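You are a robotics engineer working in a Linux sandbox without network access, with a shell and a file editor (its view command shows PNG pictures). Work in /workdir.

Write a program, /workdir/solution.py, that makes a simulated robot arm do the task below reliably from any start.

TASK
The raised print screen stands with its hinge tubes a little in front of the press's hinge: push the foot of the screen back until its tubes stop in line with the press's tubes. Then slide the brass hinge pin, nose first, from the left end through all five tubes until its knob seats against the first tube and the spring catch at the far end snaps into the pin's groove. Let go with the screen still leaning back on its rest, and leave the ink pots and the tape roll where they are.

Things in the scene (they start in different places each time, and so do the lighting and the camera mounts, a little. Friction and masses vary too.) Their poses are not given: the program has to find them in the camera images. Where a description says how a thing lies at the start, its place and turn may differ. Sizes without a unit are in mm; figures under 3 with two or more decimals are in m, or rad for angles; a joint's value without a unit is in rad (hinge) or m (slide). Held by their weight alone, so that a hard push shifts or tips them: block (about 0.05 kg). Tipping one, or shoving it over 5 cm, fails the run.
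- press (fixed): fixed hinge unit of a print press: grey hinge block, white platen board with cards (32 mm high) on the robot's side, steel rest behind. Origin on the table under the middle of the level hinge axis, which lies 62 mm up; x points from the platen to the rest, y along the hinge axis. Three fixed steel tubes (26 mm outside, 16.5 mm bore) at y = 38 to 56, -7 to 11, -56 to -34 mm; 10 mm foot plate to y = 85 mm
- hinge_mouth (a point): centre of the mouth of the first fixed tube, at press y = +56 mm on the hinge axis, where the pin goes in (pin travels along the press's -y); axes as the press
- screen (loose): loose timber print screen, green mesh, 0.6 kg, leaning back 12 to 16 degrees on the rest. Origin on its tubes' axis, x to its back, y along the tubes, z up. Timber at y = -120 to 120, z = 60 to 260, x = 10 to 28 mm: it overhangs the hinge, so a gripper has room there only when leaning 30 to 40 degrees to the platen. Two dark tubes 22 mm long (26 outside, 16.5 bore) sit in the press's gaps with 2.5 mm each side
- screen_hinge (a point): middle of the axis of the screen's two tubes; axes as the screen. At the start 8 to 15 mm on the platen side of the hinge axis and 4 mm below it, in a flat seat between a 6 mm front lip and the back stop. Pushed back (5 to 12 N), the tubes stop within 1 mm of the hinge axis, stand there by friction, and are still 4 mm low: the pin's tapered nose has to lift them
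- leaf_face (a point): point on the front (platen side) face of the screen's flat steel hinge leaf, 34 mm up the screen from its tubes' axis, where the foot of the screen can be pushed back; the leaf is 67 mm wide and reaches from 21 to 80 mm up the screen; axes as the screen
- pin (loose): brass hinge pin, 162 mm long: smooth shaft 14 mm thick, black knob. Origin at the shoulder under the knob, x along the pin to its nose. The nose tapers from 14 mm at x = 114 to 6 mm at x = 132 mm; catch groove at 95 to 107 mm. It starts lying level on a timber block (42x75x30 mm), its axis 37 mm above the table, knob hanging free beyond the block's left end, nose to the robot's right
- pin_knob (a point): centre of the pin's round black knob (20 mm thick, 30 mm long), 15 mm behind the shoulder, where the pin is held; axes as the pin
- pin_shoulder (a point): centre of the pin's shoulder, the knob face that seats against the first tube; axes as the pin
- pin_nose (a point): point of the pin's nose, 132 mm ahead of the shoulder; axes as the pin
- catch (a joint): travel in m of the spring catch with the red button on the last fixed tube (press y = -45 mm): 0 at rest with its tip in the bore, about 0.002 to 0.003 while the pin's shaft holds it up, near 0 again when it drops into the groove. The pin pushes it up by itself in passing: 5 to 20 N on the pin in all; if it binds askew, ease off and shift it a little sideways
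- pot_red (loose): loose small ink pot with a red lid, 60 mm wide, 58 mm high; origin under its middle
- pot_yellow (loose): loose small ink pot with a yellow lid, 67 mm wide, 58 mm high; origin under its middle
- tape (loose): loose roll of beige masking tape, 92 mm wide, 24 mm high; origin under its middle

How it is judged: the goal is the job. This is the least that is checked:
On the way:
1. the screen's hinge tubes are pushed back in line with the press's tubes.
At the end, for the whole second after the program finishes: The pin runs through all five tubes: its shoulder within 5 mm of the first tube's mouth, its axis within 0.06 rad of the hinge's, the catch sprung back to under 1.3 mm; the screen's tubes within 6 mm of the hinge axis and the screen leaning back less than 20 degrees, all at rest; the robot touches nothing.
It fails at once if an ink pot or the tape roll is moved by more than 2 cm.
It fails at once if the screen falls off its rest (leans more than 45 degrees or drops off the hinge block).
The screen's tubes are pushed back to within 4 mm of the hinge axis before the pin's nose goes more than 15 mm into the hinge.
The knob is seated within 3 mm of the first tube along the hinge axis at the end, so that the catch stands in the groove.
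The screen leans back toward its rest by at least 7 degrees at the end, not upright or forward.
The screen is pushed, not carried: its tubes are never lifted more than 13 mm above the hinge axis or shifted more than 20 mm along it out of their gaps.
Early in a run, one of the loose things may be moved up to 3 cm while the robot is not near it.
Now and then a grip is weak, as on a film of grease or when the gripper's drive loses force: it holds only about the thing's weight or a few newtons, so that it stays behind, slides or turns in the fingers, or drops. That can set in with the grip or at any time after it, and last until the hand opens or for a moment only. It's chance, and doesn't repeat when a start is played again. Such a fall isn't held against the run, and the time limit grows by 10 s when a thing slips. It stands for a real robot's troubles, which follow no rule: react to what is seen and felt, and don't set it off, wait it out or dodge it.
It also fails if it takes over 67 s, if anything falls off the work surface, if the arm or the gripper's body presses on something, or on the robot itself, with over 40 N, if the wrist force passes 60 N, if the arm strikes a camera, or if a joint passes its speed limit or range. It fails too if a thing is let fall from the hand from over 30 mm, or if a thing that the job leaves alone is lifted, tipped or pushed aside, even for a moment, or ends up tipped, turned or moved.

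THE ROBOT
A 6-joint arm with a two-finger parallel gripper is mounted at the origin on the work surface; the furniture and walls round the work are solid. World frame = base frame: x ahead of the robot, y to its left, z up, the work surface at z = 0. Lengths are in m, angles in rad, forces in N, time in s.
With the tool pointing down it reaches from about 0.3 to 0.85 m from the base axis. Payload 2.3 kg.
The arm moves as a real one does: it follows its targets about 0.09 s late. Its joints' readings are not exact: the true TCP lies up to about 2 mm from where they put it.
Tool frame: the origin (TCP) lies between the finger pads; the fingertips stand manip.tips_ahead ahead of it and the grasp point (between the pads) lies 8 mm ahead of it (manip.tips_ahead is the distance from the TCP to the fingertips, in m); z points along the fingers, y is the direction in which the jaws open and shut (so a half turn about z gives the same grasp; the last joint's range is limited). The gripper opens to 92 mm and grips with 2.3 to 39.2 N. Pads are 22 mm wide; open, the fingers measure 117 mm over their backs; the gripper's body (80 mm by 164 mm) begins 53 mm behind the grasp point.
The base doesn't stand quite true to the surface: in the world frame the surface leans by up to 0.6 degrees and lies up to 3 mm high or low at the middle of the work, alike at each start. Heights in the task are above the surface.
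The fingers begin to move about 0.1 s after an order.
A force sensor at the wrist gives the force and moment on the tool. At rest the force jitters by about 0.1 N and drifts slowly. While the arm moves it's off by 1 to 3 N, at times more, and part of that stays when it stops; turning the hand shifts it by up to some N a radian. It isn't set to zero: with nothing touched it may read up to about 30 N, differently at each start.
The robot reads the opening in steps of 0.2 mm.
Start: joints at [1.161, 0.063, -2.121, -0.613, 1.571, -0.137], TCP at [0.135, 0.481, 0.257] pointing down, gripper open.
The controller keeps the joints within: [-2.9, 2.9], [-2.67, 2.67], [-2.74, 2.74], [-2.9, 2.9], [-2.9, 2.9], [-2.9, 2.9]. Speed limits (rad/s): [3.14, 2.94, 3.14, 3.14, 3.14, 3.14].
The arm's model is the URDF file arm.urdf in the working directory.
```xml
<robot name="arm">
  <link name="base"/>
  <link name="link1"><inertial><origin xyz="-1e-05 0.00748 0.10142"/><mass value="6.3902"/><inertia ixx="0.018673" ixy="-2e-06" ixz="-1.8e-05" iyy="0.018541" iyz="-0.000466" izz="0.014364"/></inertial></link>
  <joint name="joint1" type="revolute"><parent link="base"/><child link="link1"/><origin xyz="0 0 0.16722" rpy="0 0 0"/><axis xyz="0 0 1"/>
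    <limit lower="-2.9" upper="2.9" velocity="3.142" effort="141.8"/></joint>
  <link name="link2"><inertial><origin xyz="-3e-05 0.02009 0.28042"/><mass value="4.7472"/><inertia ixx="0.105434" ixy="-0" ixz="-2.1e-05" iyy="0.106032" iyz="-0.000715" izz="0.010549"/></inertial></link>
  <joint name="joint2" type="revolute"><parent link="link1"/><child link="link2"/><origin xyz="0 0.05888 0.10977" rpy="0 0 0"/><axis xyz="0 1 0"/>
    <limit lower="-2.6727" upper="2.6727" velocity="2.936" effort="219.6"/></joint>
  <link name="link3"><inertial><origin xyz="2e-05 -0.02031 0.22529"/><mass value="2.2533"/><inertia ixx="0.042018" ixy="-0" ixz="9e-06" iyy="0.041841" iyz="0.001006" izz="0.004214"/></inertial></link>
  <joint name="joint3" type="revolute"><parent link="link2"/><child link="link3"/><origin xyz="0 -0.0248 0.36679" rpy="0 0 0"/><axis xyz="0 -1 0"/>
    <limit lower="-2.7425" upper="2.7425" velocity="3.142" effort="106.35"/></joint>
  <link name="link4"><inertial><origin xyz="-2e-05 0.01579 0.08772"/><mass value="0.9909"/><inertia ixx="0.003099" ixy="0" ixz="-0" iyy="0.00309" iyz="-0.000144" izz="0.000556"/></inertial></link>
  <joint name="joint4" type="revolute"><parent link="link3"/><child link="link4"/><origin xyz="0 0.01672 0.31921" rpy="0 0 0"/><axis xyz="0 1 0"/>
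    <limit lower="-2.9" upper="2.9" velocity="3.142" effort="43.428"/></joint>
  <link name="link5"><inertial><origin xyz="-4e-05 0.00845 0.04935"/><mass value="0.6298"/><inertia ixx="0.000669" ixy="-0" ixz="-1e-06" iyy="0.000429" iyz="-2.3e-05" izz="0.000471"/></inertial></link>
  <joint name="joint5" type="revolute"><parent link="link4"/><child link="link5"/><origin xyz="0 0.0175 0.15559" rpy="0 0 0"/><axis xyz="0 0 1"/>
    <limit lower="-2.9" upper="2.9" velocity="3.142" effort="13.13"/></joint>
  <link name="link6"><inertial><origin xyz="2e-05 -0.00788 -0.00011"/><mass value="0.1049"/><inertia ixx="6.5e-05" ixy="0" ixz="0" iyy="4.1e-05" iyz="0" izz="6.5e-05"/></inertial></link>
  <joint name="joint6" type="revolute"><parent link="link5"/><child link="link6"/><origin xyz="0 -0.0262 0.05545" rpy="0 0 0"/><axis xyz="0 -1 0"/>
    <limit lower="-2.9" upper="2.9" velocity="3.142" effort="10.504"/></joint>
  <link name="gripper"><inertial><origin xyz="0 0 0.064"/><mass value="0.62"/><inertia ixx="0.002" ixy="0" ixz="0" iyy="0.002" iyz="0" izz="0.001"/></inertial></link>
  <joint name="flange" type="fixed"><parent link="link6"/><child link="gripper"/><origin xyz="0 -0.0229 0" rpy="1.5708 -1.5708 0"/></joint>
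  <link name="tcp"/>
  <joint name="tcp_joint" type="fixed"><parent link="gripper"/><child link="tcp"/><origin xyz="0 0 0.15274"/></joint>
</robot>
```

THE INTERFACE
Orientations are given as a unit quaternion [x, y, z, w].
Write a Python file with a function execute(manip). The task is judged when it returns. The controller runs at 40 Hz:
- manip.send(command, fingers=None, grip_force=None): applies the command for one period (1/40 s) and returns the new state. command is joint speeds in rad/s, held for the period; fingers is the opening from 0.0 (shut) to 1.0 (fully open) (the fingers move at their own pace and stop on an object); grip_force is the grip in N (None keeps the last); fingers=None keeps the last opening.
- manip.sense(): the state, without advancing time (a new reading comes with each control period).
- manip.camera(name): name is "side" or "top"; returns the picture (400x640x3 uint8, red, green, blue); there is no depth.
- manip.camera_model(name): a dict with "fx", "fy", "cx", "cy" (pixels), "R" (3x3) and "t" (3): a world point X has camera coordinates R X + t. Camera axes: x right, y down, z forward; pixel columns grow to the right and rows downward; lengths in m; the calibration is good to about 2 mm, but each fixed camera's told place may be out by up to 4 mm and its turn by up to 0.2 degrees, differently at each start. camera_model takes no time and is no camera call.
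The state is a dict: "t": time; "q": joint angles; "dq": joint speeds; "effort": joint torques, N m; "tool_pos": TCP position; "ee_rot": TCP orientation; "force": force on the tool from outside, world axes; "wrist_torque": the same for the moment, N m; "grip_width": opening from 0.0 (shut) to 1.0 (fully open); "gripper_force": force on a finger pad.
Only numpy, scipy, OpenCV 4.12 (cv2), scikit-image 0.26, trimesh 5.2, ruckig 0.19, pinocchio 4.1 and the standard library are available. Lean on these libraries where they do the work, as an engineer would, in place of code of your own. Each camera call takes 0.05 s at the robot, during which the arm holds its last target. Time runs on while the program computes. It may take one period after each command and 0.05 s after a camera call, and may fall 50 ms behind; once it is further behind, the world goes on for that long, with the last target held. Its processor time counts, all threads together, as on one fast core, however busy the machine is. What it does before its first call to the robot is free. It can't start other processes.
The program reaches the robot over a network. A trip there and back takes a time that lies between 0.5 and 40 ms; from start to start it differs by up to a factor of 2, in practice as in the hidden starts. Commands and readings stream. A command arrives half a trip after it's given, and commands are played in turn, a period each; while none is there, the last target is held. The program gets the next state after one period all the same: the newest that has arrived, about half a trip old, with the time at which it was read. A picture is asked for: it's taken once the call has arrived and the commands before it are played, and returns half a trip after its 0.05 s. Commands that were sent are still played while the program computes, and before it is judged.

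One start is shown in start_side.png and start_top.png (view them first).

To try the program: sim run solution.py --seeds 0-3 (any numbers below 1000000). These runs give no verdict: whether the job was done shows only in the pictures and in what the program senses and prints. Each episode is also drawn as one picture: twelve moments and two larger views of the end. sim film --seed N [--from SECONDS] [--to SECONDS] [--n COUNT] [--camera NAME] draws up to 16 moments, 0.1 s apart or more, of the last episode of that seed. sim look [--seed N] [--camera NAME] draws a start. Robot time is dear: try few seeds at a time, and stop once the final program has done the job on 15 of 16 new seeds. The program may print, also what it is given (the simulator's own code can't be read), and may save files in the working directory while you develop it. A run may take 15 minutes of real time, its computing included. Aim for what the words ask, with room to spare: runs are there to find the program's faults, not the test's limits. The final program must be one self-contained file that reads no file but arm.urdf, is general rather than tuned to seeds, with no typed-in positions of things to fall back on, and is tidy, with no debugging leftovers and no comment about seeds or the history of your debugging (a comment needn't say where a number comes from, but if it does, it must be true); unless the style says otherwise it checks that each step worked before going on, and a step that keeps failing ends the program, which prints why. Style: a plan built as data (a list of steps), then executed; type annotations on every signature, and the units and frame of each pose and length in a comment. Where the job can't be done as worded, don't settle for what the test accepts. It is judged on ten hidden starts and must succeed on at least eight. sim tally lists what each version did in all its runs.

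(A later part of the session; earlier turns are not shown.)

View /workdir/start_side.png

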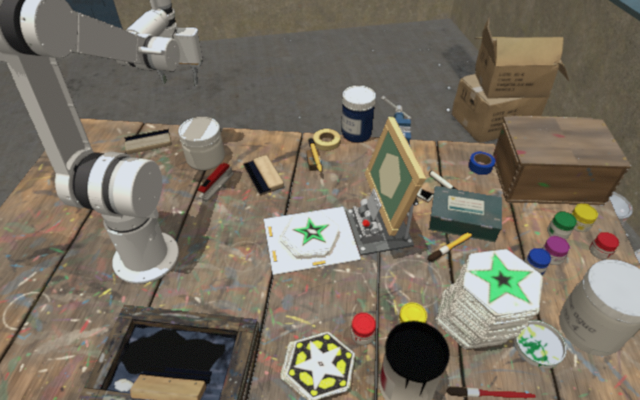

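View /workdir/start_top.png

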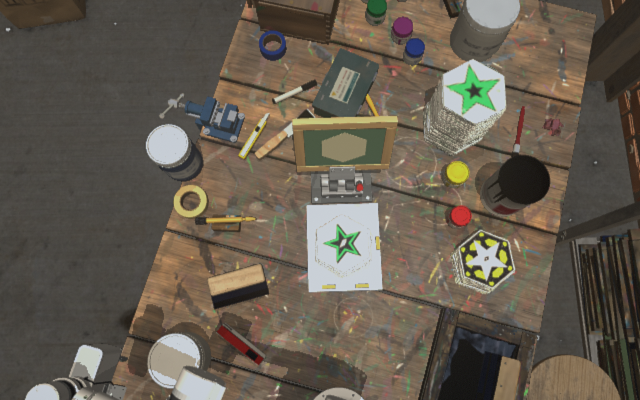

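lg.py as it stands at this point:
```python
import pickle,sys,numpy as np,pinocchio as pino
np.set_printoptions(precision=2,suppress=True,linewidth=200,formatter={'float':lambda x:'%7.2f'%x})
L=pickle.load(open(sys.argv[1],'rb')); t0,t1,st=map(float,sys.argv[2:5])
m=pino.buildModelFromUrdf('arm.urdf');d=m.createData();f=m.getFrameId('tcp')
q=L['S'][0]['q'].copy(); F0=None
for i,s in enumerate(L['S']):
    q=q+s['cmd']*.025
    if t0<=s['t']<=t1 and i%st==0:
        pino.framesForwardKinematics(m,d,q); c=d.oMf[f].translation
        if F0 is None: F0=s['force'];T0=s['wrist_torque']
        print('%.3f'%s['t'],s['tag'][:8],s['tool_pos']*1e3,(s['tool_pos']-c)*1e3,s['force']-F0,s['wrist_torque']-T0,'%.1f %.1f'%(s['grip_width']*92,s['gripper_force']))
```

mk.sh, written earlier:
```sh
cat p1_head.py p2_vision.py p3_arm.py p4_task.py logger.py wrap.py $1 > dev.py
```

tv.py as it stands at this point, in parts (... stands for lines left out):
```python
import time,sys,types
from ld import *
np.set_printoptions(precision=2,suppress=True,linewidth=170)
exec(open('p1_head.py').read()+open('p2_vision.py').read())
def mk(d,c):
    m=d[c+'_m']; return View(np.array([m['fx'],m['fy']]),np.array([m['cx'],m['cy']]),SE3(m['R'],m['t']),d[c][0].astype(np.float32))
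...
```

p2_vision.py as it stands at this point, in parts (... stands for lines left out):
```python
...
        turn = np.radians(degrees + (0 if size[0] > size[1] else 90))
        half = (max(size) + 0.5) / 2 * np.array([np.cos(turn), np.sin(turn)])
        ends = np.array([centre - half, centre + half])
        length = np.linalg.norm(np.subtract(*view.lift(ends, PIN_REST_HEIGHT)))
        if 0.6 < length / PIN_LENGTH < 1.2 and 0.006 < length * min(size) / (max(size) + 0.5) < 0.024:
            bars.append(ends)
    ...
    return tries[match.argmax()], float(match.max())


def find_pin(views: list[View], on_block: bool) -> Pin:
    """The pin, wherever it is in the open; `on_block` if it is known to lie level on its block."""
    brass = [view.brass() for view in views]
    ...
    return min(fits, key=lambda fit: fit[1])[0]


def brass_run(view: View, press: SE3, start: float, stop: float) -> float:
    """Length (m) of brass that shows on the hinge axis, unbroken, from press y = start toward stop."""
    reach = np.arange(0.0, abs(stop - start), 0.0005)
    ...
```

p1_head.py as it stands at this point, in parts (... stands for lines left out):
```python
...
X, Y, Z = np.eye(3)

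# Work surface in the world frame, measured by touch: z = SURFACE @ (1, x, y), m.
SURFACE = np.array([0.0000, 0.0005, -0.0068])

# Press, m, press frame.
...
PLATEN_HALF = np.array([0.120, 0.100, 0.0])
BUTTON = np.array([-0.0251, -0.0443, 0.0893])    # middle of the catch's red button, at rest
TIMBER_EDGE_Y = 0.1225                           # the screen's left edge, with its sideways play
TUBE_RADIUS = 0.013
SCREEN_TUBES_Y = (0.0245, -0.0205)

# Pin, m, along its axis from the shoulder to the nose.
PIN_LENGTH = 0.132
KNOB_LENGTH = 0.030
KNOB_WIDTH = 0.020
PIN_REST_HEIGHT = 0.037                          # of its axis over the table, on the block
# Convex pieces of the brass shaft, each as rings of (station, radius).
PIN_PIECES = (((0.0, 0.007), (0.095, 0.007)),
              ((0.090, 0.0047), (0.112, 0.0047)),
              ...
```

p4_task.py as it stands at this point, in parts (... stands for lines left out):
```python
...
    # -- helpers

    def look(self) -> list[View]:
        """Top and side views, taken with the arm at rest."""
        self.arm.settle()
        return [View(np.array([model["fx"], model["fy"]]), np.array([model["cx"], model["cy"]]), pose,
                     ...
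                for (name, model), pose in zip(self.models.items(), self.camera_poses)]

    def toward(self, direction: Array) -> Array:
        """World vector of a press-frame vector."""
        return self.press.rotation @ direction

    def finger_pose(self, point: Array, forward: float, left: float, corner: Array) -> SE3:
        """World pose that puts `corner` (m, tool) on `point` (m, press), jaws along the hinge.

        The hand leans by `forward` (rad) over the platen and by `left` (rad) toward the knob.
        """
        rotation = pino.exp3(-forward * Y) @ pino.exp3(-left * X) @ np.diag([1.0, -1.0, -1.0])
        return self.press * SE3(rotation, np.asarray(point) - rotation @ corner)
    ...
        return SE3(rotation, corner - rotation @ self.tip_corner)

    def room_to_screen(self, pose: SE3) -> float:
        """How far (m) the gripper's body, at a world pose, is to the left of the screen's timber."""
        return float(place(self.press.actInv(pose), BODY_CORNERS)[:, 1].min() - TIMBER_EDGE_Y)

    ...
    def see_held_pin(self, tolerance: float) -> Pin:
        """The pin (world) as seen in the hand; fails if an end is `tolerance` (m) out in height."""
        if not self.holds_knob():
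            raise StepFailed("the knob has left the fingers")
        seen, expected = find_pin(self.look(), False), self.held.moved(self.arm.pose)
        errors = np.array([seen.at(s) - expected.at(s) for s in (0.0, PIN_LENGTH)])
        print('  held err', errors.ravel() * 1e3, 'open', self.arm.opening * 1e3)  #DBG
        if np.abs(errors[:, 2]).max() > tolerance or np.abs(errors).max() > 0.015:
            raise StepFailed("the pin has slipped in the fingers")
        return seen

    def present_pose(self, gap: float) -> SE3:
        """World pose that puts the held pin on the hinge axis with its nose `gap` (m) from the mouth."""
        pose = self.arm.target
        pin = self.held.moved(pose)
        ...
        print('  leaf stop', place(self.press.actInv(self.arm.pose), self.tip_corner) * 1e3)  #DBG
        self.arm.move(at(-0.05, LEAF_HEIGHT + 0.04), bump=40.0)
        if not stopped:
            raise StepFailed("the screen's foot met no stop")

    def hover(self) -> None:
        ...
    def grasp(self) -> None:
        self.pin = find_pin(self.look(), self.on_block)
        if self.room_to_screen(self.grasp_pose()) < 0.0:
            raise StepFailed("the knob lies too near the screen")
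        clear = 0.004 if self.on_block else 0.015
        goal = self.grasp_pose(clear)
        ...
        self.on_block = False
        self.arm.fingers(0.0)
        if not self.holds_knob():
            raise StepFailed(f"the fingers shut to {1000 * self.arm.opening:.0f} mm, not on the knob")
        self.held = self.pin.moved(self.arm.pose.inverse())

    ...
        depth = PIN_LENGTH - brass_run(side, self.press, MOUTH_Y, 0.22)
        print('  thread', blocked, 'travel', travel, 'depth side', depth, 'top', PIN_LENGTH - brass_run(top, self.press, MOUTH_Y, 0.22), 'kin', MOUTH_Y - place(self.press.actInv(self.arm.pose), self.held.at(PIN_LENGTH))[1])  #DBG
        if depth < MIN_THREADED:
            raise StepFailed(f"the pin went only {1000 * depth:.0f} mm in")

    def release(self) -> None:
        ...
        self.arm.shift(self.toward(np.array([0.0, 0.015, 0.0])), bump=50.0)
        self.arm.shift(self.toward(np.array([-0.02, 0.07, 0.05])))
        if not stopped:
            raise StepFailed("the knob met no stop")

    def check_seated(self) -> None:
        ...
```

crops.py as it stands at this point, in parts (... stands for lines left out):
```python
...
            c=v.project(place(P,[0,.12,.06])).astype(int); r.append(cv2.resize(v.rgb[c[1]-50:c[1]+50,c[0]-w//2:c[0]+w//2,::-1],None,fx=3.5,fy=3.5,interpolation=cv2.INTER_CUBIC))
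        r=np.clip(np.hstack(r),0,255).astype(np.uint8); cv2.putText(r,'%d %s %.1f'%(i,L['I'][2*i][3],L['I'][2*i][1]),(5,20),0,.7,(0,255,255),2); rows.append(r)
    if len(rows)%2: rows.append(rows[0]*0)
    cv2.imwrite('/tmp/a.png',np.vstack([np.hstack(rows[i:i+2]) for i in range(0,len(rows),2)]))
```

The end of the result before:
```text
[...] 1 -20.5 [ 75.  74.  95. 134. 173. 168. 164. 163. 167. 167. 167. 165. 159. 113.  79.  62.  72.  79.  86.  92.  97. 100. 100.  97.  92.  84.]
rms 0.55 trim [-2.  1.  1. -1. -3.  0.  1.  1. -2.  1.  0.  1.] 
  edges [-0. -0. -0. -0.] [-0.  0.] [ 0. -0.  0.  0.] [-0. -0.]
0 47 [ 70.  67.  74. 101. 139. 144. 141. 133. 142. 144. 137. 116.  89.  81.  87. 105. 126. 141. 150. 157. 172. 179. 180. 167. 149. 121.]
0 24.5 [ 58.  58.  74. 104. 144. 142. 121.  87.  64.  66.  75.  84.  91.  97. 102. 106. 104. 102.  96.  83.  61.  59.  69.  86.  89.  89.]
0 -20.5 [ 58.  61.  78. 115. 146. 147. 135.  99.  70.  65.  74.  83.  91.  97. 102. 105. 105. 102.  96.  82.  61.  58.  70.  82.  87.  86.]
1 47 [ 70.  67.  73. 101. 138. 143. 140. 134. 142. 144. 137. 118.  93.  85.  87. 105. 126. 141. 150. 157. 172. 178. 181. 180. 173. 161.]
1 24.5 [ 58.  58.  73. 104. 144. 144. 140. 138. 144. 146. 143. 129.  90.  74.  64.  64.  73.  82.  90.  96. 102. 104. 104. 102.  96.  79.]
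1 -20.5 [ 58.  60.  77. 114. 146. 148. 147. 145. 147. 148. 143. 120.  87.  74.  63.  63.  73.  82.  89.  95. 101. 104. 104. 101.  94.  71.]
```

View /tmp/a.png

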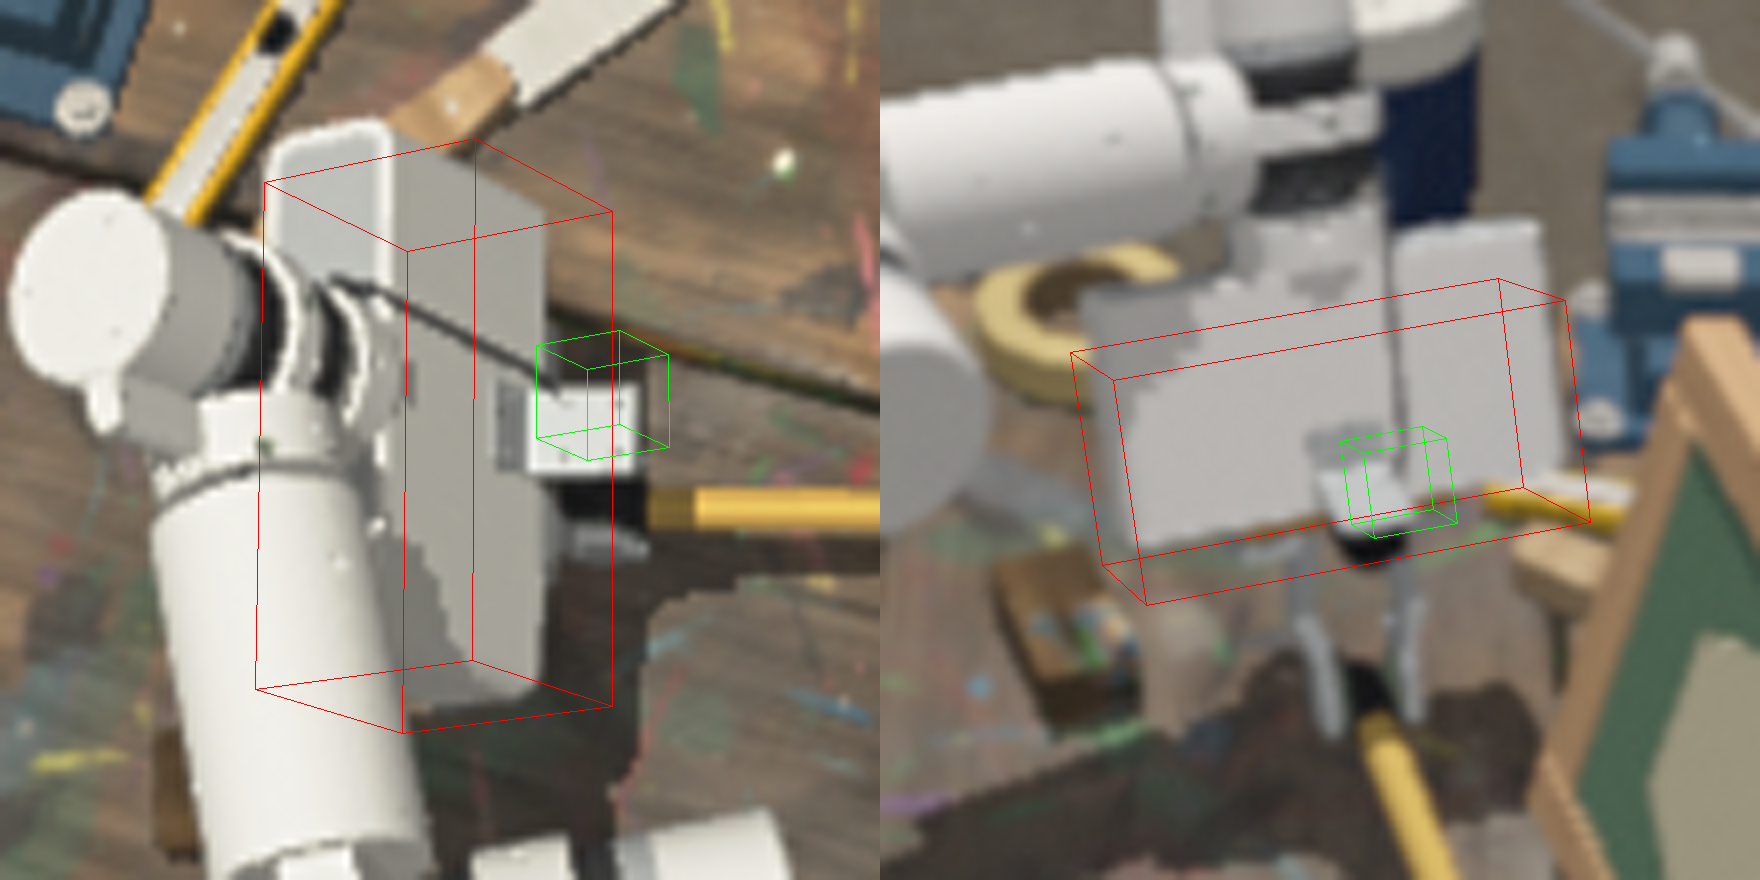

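```bash
cd /workdir; python3 - <<'E'
s=open('p2_vision.py').read()
a=s.index('def find_pin'); b=s.index('def brass_run')
s=s[:a]+'''def find_pin(views: list[View], rests: tuple[tuple[float, float], ...] = ()) -> Pin:
    """The pin, wherever it is in the open.

    `rests` lists heights (m above the table) of its shoulder and nose in which it may be lying.
    One that matches is taken as exact, for height is what the cameras tell worst.
    """
    brass = [view.brass() for view in views]
    fits = []
    for bar in brass_bars(views[0], brass[0]):
        ends, match = raise_bar(views, brass[1], bar)
        if match < 0.3:
            continue
        ground = np.array([surface_z(end) for end in ends])
        for order in ([0, 1], [1, 0]):
            tips, trust = ends[order], 0.01
            for heights in rests:
                if np.abs(ends[order, 2] - ground[order] - heights).max() < 0.008:
                    tips, trust = views[0].lift(bar[order], ground[order] + heights), 0.0003
            fits.append(fit_pin(views, brass, Pin(tips[0], unit(tips[1] - tips[0])), trust))
    if not fits or min(misfit for _, misfit in fits) > 0.22:
        raise StepFailed("the pin is not in sight")
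    return min(fits, key=lambda fit: fit[1])[0]


'''+s[b:]+'''def seat_brightness(view: View, press: SE3, y: float) -> float:
    """Grey level of the pale seat just in front of the hinge at press y (m); a dark tube hides it."""
    points = [(x, y + dy, HINGE_HEIGHT - 0.004) for x in (-0.022, -0.020, -0.018) for dy in (-0.004, 0.0, 0.004)]
    return float(sample(view.rgb.mean(axis=2), view.project(place(press, points))).mean())


'''
s=s.replace('view.lift(ends, PIN_REST_HEIGHT)','view.lift(ends, ON_BLOCK[0])')
open('p2_vision.py','w').write(s)
s=open('p1_head.py').read()
s=s.replace('''PIN_REST_HEIGHT = 0.037                          # of its axis over the table, on the block
''','''ON_BLOCK = (0.037, 0.037)                        # heights of shoulder and nose above the table
ON_TABLE = (0.010, 0.0065)
''').replace('TUBE_RADIUS = 0.013\n','MIDDLE_TUBE_Y = 0.002\n').replace('SURFACE = np.array([0.0000, 0.0005, -0.0068])','SURFACE = np.array([0.0000, 0.0005, -0.0070])')
open('p1_head.py','w').write(s)
E
cat > p4_task.py <<'E'
# ------------------------------------------------------------------------------------ task

# Gripper, m, tool frame.
TIP_HALF_WIDTH = 0.010         # along x
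FINGER_THICKNESS = 0.0125      # along y
BODY_CORNERS = np.array(list(product((-0.040, 0.040), (-0.082, 0.082), (-0.045, -0.150))))
PICK_OPENING = 0.044

GRASP_LEAN = np.radians(30)    # of the hand toward the knob's end, which keeps its body off the screen
GRASP_DEPTH = 0.010            # m, lowest fingertip corner under the pin's axis: still above the tape roll
HOVER_HEIGHT = 0.07            # m above the grasp, where the hand hides the pin from neither camera
TEST_LIFT = 0.015              # m
LEAF_HEIGHT = 0.096            # m above the table, where the screen's leaf is pushed
STANDOFF = 0.035               # m from the nose to the mouth; a drooping nose stays off the foot plate
MIN_THREADED = 0.045           # m in the hinge, from where the pin stays put when let go
SEATED_NOSE = PIN_LENGTH - 2 * MOUTH_Y   # m of the nose beyond the last tube when the knob is home


class Job:
    """The steps of the job, the ways to recover from them, and what they find out."""

    def __init__(self, manip: Any) -> None:
        self.manip = manip
        self.arm = Arm(manip)
        self.models = {name: manip.camera_model(name) for name in ("top", "side")}
        self.camera_poses = [SE3(np.array(m["R"]), np.array(m["t"])) for m in self.models.values()]
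        self.tip_corner = np.array([TIP_HALF_WIDTH, 0.0, manip.tips_ahead])   # m, tool frame
        self.press = SE3.Identity()        # world
        self.lookout = SE3.Identity()      # world pose of the TCP, left of wherever the pin may fall
        self.button = np.zeros(2)          # px in the top view, with the catch at rest
        self.pin = Pin(np.zeros(3), -Y)    # world, as last seen lying free
        self.held = Pin(np.zeros(3), -Y)   # tool frame

    # -- helpers

    def look(self) -> list[View]:
        """Top and side views, taken with the arm at rest."""
        self.arm.settle()
        return [View(np.array([model["fx"], model["fy"]]), np.array([model["cx"], model["cy"]]), pose,
                     self.manip.camera(name).astype(np.float32))
                for (name, model), pose in zip(self.models.items(), self.camera_poses)]

    def toward(self, direction: Array) -> Array:
        """World vector of a press-frame vector."""
        return self.press.rotation @ direction

    def in_press(self, point: Array) -> Array:
        """Where a tool-frame point (m) now is in the press frame (m)."""
        return place(self.press.actInv(self.arm.pose), point)

    def finger_pose(self, point: Array, forward: float, left: float, corner: Array) -> SE3:
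        """World pose that puts `corner` (m, tool) on `point` (m, press), jaws along the hinge.

        The hand leans by `forward` (rad) over the platen and by `left` (rad) toward the knob.
        """
        rotation = pino.exp3(-forward * Y) @ pino.exp3(-left * X) @ np.diag([1.0, -1.0, -1.0])
        return self.press * SE3(rotation, point - rotation @ corner)

    def grasp_pose(self, height: float = 0.0, back: float = 0.0) -> SE3:
        """World pose for the knob of the free pin, `height` (m) up and `back` (m) along its axis."""
        jaws = unit(np.cross(Z, self.pin.axis))
        up = np.cross(self.pin.axis, jaws)
        ahead = self.pin.axis * np.sin(GRASP_LEAN) - up * np.cos(GRASP_LEAN)
        rotation = np.column_stack([np.cross(jaws, ahead), jaws, ahead])
        corner = self.pin.at(-KNOB_LENGTH / 2 - GRASP_DEPTH * np.tan(GRASP_LEAN) - back) - GRASP_DEPTH * up
        corner[2] = max(corner[2], surface_z(corner) + 0.001) + height
        return SE3(rotation, corner - rotation @ self.tip_corner)

    def present_pose(self, gap: float) -> SE3:
        """World pose that puts the held pin on the hinge axis with its nose `gap` (m) from the mouth."""
        pin, axis = self.held.moved(self.arm.target), self.toward(-Y)
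        turn = pino.exp3((np.arctan2(axis[1], axis[0]) - np.arctan2(pin.axis[1], pin.axis[0])) * Z)
        turn = pino.Quaternion.FromTwoVectors(turn @ pin.axis, axis).matrix() @ turn
        # A little low, because the screen's tubes are.
        nose = place(self.press, [0.0, MOUTH_Y + gap, HINGE_HEIGHT - 0.001])
        return SE3(turn, nose - turn @ pin.at(PIN_LENGTH)) * self.arm.target

    def room_to_screen(self, pose: SE3) -> float:
        """How far (m) the gripper's body, at a world pose, is to the left of the screen's timber."""
        return float(place(self.press.actInv(pose), BODY_CORNERS)[:, 1].min() - TIMBER_EDGE_Y)

    def holds_knob(self) -> bool:
        return abs(self.arm.opening - KNOB_WIDTH) < 0.0025

    def held_pin_error(self, tolerance: float) -> Array:
        """How far shoulder and nose (2, 3; m, world) are seen from where the hand should hold them."""
        if not self.holds_knob():
            raise StepFailed("the knob has left the fingers")
        seen, expected = find_pin(self.look()), self.held.moved(self.arm.pose)
        errors = np.array([seen.at(s) - expected.at(s) for s in (0.0, PIN_LENGTH)])
        print('  held err', errors.ravel() * 1e3, 'open %.1f' % (self.arm.opening * 1e3))  #DBG
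        if np.abs(errors[:, 2]).max() > tolerance or np.abs(errors).max() > 0.02:
            raise StepFailed("the pin has slipped in the fingers")
        return errors

    def locate_pin(self) -> None:
        """Find the free pin, from the lookout if the hand is in the way."""
        try:
            self.pin = find_pin(self.look(), (ON_BLOCK, ON_TABLE))
        except StepFailed:
            self.arm.move(self.lookout)
            self.pin = find_pin(self.look(), (ON_BLOCK, ON_TABLE))
        print('  pin', self.pin.shoulder * 1e3, self.pin.at(PIN_LENGTH) * 1e3)  #DBG

    # -- steps

    def survey(self) -> None:
        views = self.look()
        self.press, self.camera_poses = fit_press(views)
        views = [replace(view, pose=pose) for view, pose in zip(views, self.camera_poses)]
        self.button = button_pixel(views[0], self.press)
        self.pin = find_pin(views, (ON_BLOCK, ON_TABLE))
        self.lookout = self.grasp_pose(2 * HOVER_HEIGHT, back=0.06)
        print('  press', self.press.translation * 1e3, np.degrees(pino.log3(self.press.rotation))[2].round(1), 'pin', self.pin.shoulder * 1e3)  #DBG

    def push_screen(self) -> None:
        def at(x: float, y: float, rise: float) -> SE3:   # m, press frame, over the leaf's height
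            return self.finger_pose(np.array([x, y, LEAF_HEIGHT + rise]), np.radians(20), 0.0, self.tip_corner)

        self.arm.order_fingers(0.0)
        self.arm.swing(at(-0.05, 0.0, 0.05))
        self.arm.move(at(-0.008, 0.0, 0.0))
        stopped = self.arm.feel(self.toward(X), 0.035, 0.014, 18.0)
        print('  leaf stop', self.in_press(self.tip_corner) * 1e3)  #DBG
        self.arm.shift(self.toward(-0.012 * X), bump=45.0)
        self.arm.move(at(-0.07, 0.19, 0.05), via=at(-0.07, 0.0, 0.05).translation)
        if not stopped:
            raise StepFailed("the screen's foot met no stop")

    def check_screen(self) -> None:
        top = self.look()[0]
        bared = [seat_brightness(top, self.press, y) for y in SCREEN_TUBES_Y]
        print('  seat', np.array(bared) / seat_brightness(top, self.press, MIDDLE_TUBE_Y))  #DBG
        if np.mean(bared) < 0.72 * seat_brightness(top, self.press, MIDDLE_TUBE_Y):
            raise StepFailed("the screen's tubes still stand in front of the hinge")

    def hover(self) -> None:
        if self.room_to_screen(self.grasp_pose()) < 0.005:
            raise StepFailed("the knob lies too near the screen")
        self.arm.order_fingers(PICK_OPENING)
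        self.arm.move(self.grasp_pose(HOVER_HEIGHT, back=0.02))
        self.locate_pin()

    def grasp(self) -> None:
        # Low down the fingers may meet the block or the tape roll, so that part is felt.
        corner = place(self.grasp_pose(), self.tip_corner)
        felt = max(0.004, 0.033 - corner[2] + surface_z(corner))
        self.arm.move(self.grasp_pose(felt), via=self.grasp_pose(HOVER_HEIGHT).translation)
        if self.arm.feel(-Z, felt, 0.012, 5.0):
            self.arm.shift(0.001 * Z, bump=45.0)
        self.arm.settle()
        self.arm.fingers(0.0)
        if not self.holds_knob():
            raise StepFailed(f"the fingers shut to {1000 * self.arm.opening:.0f} mm, not on the knob")
        self.held = self.pin.moved(self.arm.pose.inverse())

    def lift(self) -> None:
        self.arm.shift(TEST_LIFT * Z)
        self.held_pin_error(0.010)

    def carry(self) -> None:
        goal = self.present_pose(STANDOFF)
        rise = max(goal.translation[2] - self.arm.target.translation[2], 0.0)
        self.arm.move(SE3(self.arm.target.rotation, self.arm.target.translation + rise * Z))
        self.arm.move(goal)

    def aim(self) -> None:
        for _ in range(3):
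            errors = self.held_pin_error(0.02)
            # Small errors in height are the cameras', not the pin's.
            errors[:, 2] -= np.clip(errors[:, 2], -0.003, 0.003)
            pin = self.held.moved(self.arm.pose)
            back, front = errors + [pin.shoulder, pin.at(PIN_LENGTH)]
            self.held = Pin(back, unit(front - back)).moved(self.arm.pose.inverse())
            if np.abs(errors[:, 2]).max() < 0.003:
                return
            self.arm.move(self.present_pose(STANDOFF))
        raise StepFailed("the pin does not follow the hand")

    def thread(self) -> None:
        self.arm.move(self.present_pose(0.004))
        inward, travel = self.toward(-Y), self.room_to_screen(self.arm.target) - 0.006
        travel = getattr(self.manip, 'short', travel)  #DBG
        tare = self.arm.rest()
        blocked = self.arm.feel(inward, travel, 0.018, 16.0, tare, self.holds_knob)
        top, side = self.look()
        depth = PIN_LENGTH - brass_run(side, self.press, MOUTH_Y, 0.22)
        print('  thread', blocked, 'travel %.1f side %.1f top %.1f kin %.1f' % tuple(1e3 * np.array([travel, depth, PIN_LENGTH - brass_run(top, self.press, MOUTH_Y, 0.22), MOUTH_Y - self.in_press(self.held.at(PIN_LENGTH))[1]])))  #DBG
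        if hasattr(self.manip, 'short'): return  #DBG
        if depth < MIN_THREADED:
            raise StepFailed(f"the pin went only {1000 * depth:.0f} mm in")

    def release(self) -> None:
        if self.arm.fingers(PICK_OPENING) < 1.5 * KNOB_WIDTH:
            raise StepFailed("the fingers did not open")
        self.arm.shift(self.toward(np.array([0.0, 0.035, 0.04])))

    def drive_home(self) -> None:
        corner = np.array([0.0, FINGER_THICKNESS, self.manip.tips_ahead])
        self.arm.order_fingers(0.0)
        top, side = self.look()
        left = brass_run(top, self.press, MOUTH_Y, 0.22)
        print('  left', left, 'side', brass_run(side, self.press, MOUTH_Y, 0.22))  #DBG
        start = np.array([0.0, MOUTH_Y + left + KNOB_LENGTH + 0.012, HINGE_HEIGHT - 0.002])
        self.arm.move(self.finger_pose(start, np.radians(25), np.radians(20), corner),
                      via=place(self.press, start + (-0.03, 0.07, 0.04)))
        if hasattr(self.manip, 'short'):  #DBG
            self.arm.feel(self.toward(-Y), left + 0.012 - 0.012, 0.02, 27.0); self.check_seated(True)  #DBG
        stopped = self.arm.feel(self.toward(-Y), left + 0.032, 0.02, 27.0)
        print('  home', stopped, self.in_press(corner) * 1e3)  #DBG
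        self.arm.shift(self.toward(0.012 * Y), bump=50.0)
        self.arm.shift(self.toward(np.array([-0.02, 0.07, 0.05])))
        if not stopped:
            raise StepFailed("the knob met no stop")

    def check_seated(self, q=False) -> None:
        top = self.look()[0]
        nose = brass_run(top, self.press, -MOUTH_Y, -0.1)
        print('  nose', nose, 'gap', brass_run(top, self.press, MOUTH_Y, 0.22), 'button', button_pixel(top, self.press) - self.button)  #DBG
        if q: return  #DBG
        if nose < SEATED_NOSE - 0.003:
            raise StepFailed(f"the nose stands {1000 * nose:.0f} mm out of the last tube, too little")

    # -- recoveries

    def let_go(self) -> None:
        """Open the hand, rise, and see where the pin lies."""
        self.arm.fingers(PICK_OPENING)
        self.arm.shift(HOVER_HEIGHT * Z + self.toward(0.02 * Y), bump=45.0)
        self.locate_pin()

    def put_back(self) -> None:
        """Undo the test lift."""
        if self.holds_knob():
            self.arm.feel(-Z, TEST_LIFT, 0.015, 5.0)
        self.let_go()

    def put_down(self) -> None:
        """Take the pin, if it is still in the hand, clear of the hinge and lay it down."""
        short = MOUTH_Y + STANDOFF - self.in_press(self.held.at(PIN_LENGTH))[1]
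        if self.arm.opening > 0.008:
            self.arm.feel(self.toward(Y), short, 0.04, 25.0)
        if self.arm.opening > 0.008:
            corner = place(self.arm.target, self.tip_corner)
            self.arm.feel(-Z, corner[2] - surface_z(corner) - 0.003, 0.018, 12.0)
        self.let_go()


@dataclass(frozen=True)
class Step:
    name: str
    action: Callable[[], None]
    recover: Callable[[], None] | None = None   # run after a failure
    resume: str | None = None                   # the step to go on from; this one if None
    attempts: int = 3


def make_plan(job: Job) -> list[Step]:
    return [
        Step("survey", job.survey),
        Step("push the screen", job.push_screen),
        Step("check the screen", job.check_screen, resume="push the screen"),
        Step("hover", job.hover),
        Step("grasp", job.grasp, job.let_go, resume="hover"),
        Step("lift", job.lift, job.put_back, resume="hover"),
        Step("carry", job.carry, job.put_down, resume="hover"),
        Step("aim", job.aim, job.put_down, resume="hover"),
        Step("thread", job.thread, job.put_down, resume="hover"),
        Step("release", job.release),
        Step("drive home", job.drive_home),
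        Step("check the pin", job.check_seated, resume="drive home"),
    ]


def run(plan: list[Step]) -> None:
    """Carry out the plan; raises StepFailed when a step has used up its attempts."""
    names = [step.name for step in plan]
    failures = dict.fromkeys(names, 0)
    index = 0
    while index < len(plan):
        step = plan[index]
        M = step.action.__self__.manip; M.tag = step.name; print('%.1f' % M.sense()['t'], step.name)  #DBG
        try:
            step.action()
            index += 1
        except StepFailed as trouble:
            failures[step.name] += 1
            print(f"{step.name}: {trouble}")
            if step.recover is not None:
                step.recover()
            if failures[step.name] == step.attempts:
                raise StepFailed(f"'{step.name}' failed {step.attempts} times") from trouble
            index = names.index(step.resume or step.name)


def execute(manip: Any) -> None:
    try:
        run(make_plan(Job(manip)))
    except StepFailed as trouble:
        print(f"Gave up: {trouble}")
    else:
        print("Done: the pin is home.")
E
for k in 26 34 42; do echo "Log.short=0.0$k" > x.py; sh mk.sh x.py; cp dev.py dev$k.py; done; sim run dev26.py --seeds 1; sim run dev34.py --seeds 2;  sim run dev42.py --seeds 3
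```

```text
seed 1: ran (58.11 s, 0.55 s of it while the program computed)
  peaks (forces smoothed over 0.04 s; joint_speed as a share of its limit): {'wrist_N': 30.93, 'joint_speed': 0.51}
  printed:
    0.0 survey
      press [ 518.01 -105.37    1.  ] -6.9 pin [464.88 292.26  34.94]
    0.4 push the screen
      leaf stop [14.37 -0.25 96.73]
    7.4 check the screen
      seat [1.01 0.97]
    8.2 hover
      pin [464.86 292.26  34.96] [488.77 162.45  35.99]
    11.1 grasp
    13.5 lift
      held err [ 0.54  0.59 -2.59  0.97  0.74 -7.84] open 19.3
    14.6 carry
    16.3 aim
      held err [ 1.2  -1.42  3.22  0.99 -1.39  1.09] open 19.3
    16.7 thread
      thread False travel 26.0 side 13.5 top 21.5 kin 22.1
    19.5 release
    20.8 drive home
      left 0.1105 side 0.08
      nose 0.0 gap 0.0135 button [-0.  0.]
      home True [ 1.68 70.4  62.24]
    33.7 check the pin
      nose 0.0 gap 0.0955 button [-0.    0.01]
    check the pin: the nose stands 0 mm out of the last tube, too little
    34.2 drive home
      left 0.0955 side 0.073
      nose 0.0 gap 0.024 button [-0.01  0.  ]
      home True [ 1.45 71.4  61.91]
    44.9 check the pin
      nose 0.0 gap 0.0965 button [-0.01  0.01]
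    check the pin: the nose stands 0 mm out of the last tube, too little
    45.4 drive home
      left 0.0965 side 0.07200000000000001
      nose 0.0 gap 0.024 button [-0.  0.]
      home True [ 1.45 71.25 61.92]
    56.3 check the pin
      nose 0.0 gap 0.0965 button [-0.01  0.01]
    check the pin: the nose stands 0 mm out of the last tube, too little
    Gave up: 'check the pin' failed 3 times
    log data/run_1799218248.053.pk
seed 1 drawn, picture: /workdir/pics/film_15_1.png
1 run
seed 2: stopped at 40.42 s: the arm or the gripper's body pressed on something with over 40 N (gripper body/arm wrist3 on blue_jar_c0) (40.42 s, 1.48 s of it while the program computed)
  peaks (forces smoothed over 0.04 s; joint_speed as a share of its limit): {'wrist_N': 41.84, 'joint_speed': 0.56}
  printed:
    0.0 survey
      press [607.34 -21.03   0.45] -9.4 pin [531.73 371.7   34.8 ]
    0.5 push the screen
      leaf stop [12.62  0.26 96.8 ]
    7.1 check the screen
      seat [1. 1.]
    7.7 hover
      pin [531.66 371.35  34.74] [502.22 242.68  35.59]
    11.7 grasp
    14.3 lift
    lift: the pin is not in sight
      pin [535.6  368.08  33.71] [500.48 241.29  44.35]
    19.5 hover
      pin [534.31 366.65  36.07] [500.93 238.96  38.51]
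    21.0 grasp
    23.6 lift
    lift: the pin is not in sight
      pin [551.16 370.14  34.96] [517.4  242.53  35.57]
    29.5 hover
      pin [518.24 244.49  38.42] [550.85 372.39  39.79]
    31.4 grasp
    grasp: the fingers shut to 0 mm, not on the knob
      pin [554.59 373.83  17.28] [518.63 248.39  37.16]
    38.2 hover
    log data/run_1799218410.237.pk
seed 2 drawn, picture: /workdir/pics/film_16_2.png
1 run
seed 3: ran (35.65 s, 0.55 s of it while the program computed)
  peaks (forces smoothed over 0.04 s; joint_speed as a share of its limit): {'wrist_N': 35.71, 'joint_speed': 0.51}
  printed:
    0.0 survey
      press [612.43 -90.25   0.94] -3.6 pin [525.17 261.59  35.49]
    0.5 push the screen
      leaf stop [13.92 -0.34 96.93]
    7.5 check the screen
      seat [0.99 0.98]
    8.3 hover
      pin [525.5  261.38  35.5 ] [514.78 129.82  36.28]
    10.5 grasp
    13.0 lift
      held err [ 2.37  0.67 -0.07 -0.58  0.98 -4.02] open 19.3
    14.1 carry
    15.7 aim
      held err [ 1.65 -0.38  2.19 -2.   -0.1   1.76] open 19.3
    16.1 thread
      thread False travel 42.0 side 30.0 top 36.5 kin 37.7
    20.0 release
    21.4 drive home
      left 0.095 side 0.0985
      nose 0.0 gap 0.041 button [-0.    0.01]
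      home True [ 0.54 87.94 61.52]
    34.0 check the pin
      nose 0.0195 gap 0.0 button [0.01 0.  ]
    Done: the pin is home.
    log data/run_1799218567.421.pk
seed 3 drawn, picture: /workdir/pics/film_17_3.png
1 run
```

View /workdir/pics/film_16_2.png

```bash
cd /workdir; python3 crops.py data/run_1799218248.053.pk 5 6 7 8 >/dev/null; cp /tmp/a.png /tmp/b.png; python3 crops.py data/run_1799218567.421.pk 5 6 7 8 > /dev/null; python3 -c "
import cv2,numpy as np; cv2.imwrite('/tmp/b.png',np.vstack([cv2.imread('/tmp/b.png'),cv2.imread('/tmp/a.png')]))"
cat > c2.py <<'E'
from crops import *
L=pickle.load(open(sys.argv[1],'rb')); P,poses=fit_press(views(L,0)); rows=[]
p0=find_pin([replace(v,pose=p) for v,p in zip(views(L,0),poses)])
for i in [int(a) for a in sys.argv[2:]]:
    V=[replace(v,pose=p) for v,p in zip(views(L,i),poses)]; r=[]
    print('\n',i,L['I'][2*i][3],end='')
    try: p=find_pin(V); print(p.shoulder*1e3,p.at(.132)*1e3)
    except StepFailed: print('none',brass_bars(V[0],V[0].brass()))
    for v,w in zip(V,(110,70)):
        c=v.project(p0.at(.04)).astype(int); sl=np.s_[c[1]-35:c[1]+35,c[0]-w//2:c[0]+w//2]
        r.append(cv2.resize(v.rgb[sl][...,::-1],None,fx=5,fy=5,interpolation=cv2.INTER_CUBIC)); r.append(cv2.resize(np.dstack([v.brass()[sl]*200]*3),None,fx=5,fy=5,interpolation=cv2.INTER_NEAREST))
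    rows.append(np.hstack(r))
cv2.imwrite('/tmp/a.png',np.vstack(rows).clip(0,255).astype(np.uint8))
E
python3 c2.py data/run_1799218410.237.pk 2 3 4 7 9;  python3 lg.py data/run_1799218410.237.pk 13.4 15.4 4
```

View /tmp/a.png

View /tmp/b.png

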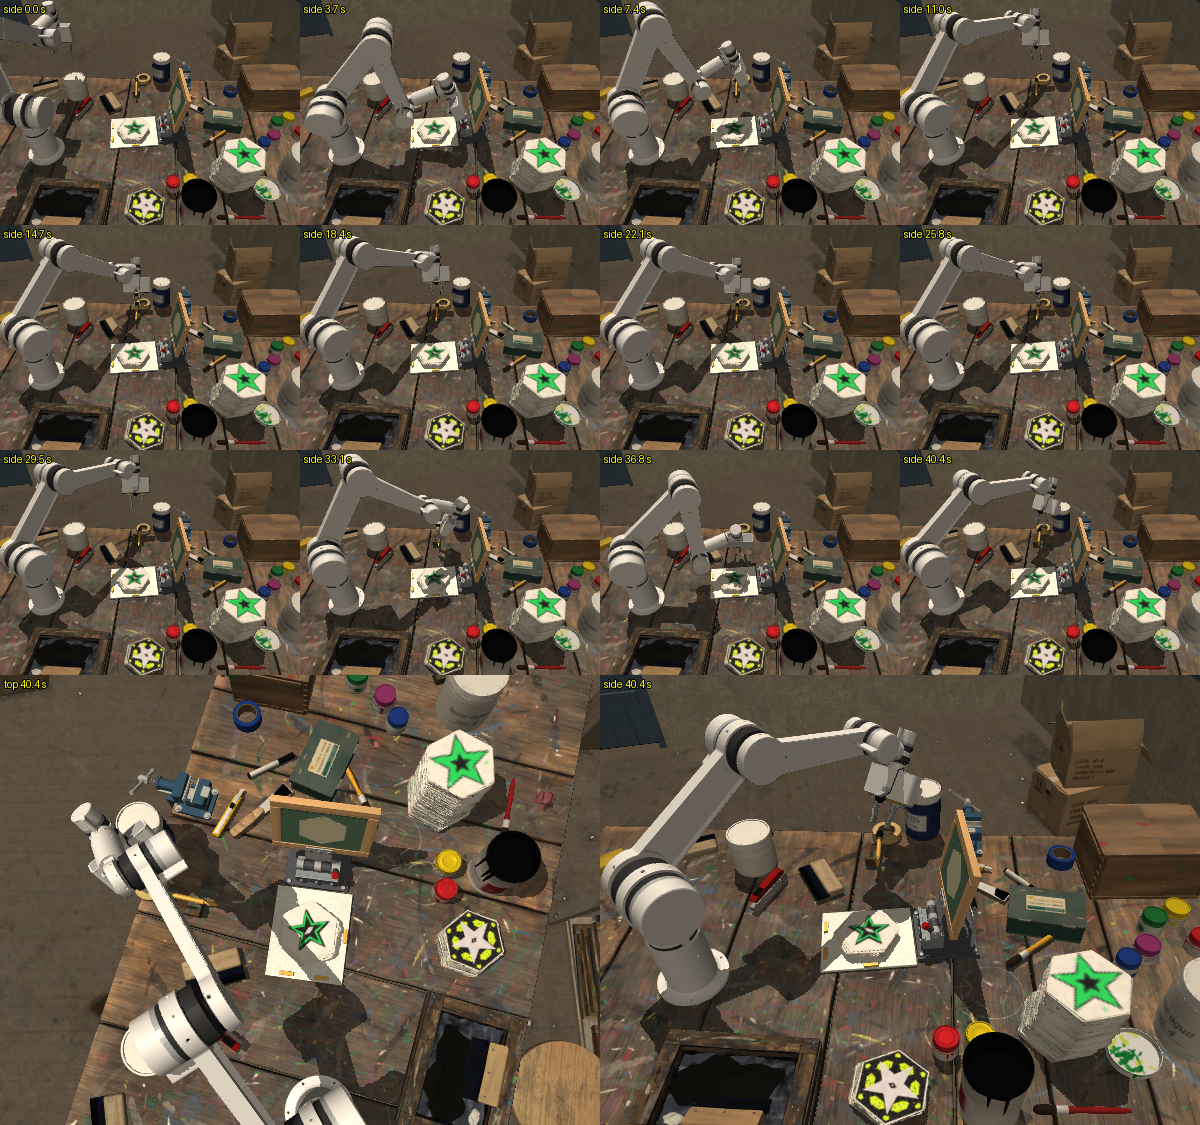

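```text
Traceback (most recent call last):
  File "/workdir/c2.py", line 2, in <module>
    L=pickle.load(open(sys.argv[1],'rb')); P,poses=fit_press(views(L,0)); rows=[]
                  ~~~~^^^^^^^^^^^^^^^^^^
FileNotFoundError: [Errno 2] No such file or directory: 'data/run_1799218410.237.pk'
Traceback (most recent call last):
  File "/workdir/lg.py", line 3, in <module>
    L=pickle.load(open(sys.argv[1],'rb')); t0,t1,st=map(float,sys.argv[2:5])
                  ~~~~^^^^^^^^^^^^^^^^^^
FileNotFoundError: [Errno 2] No such file or directory: 'data/run_1799218410.237.pk'
```

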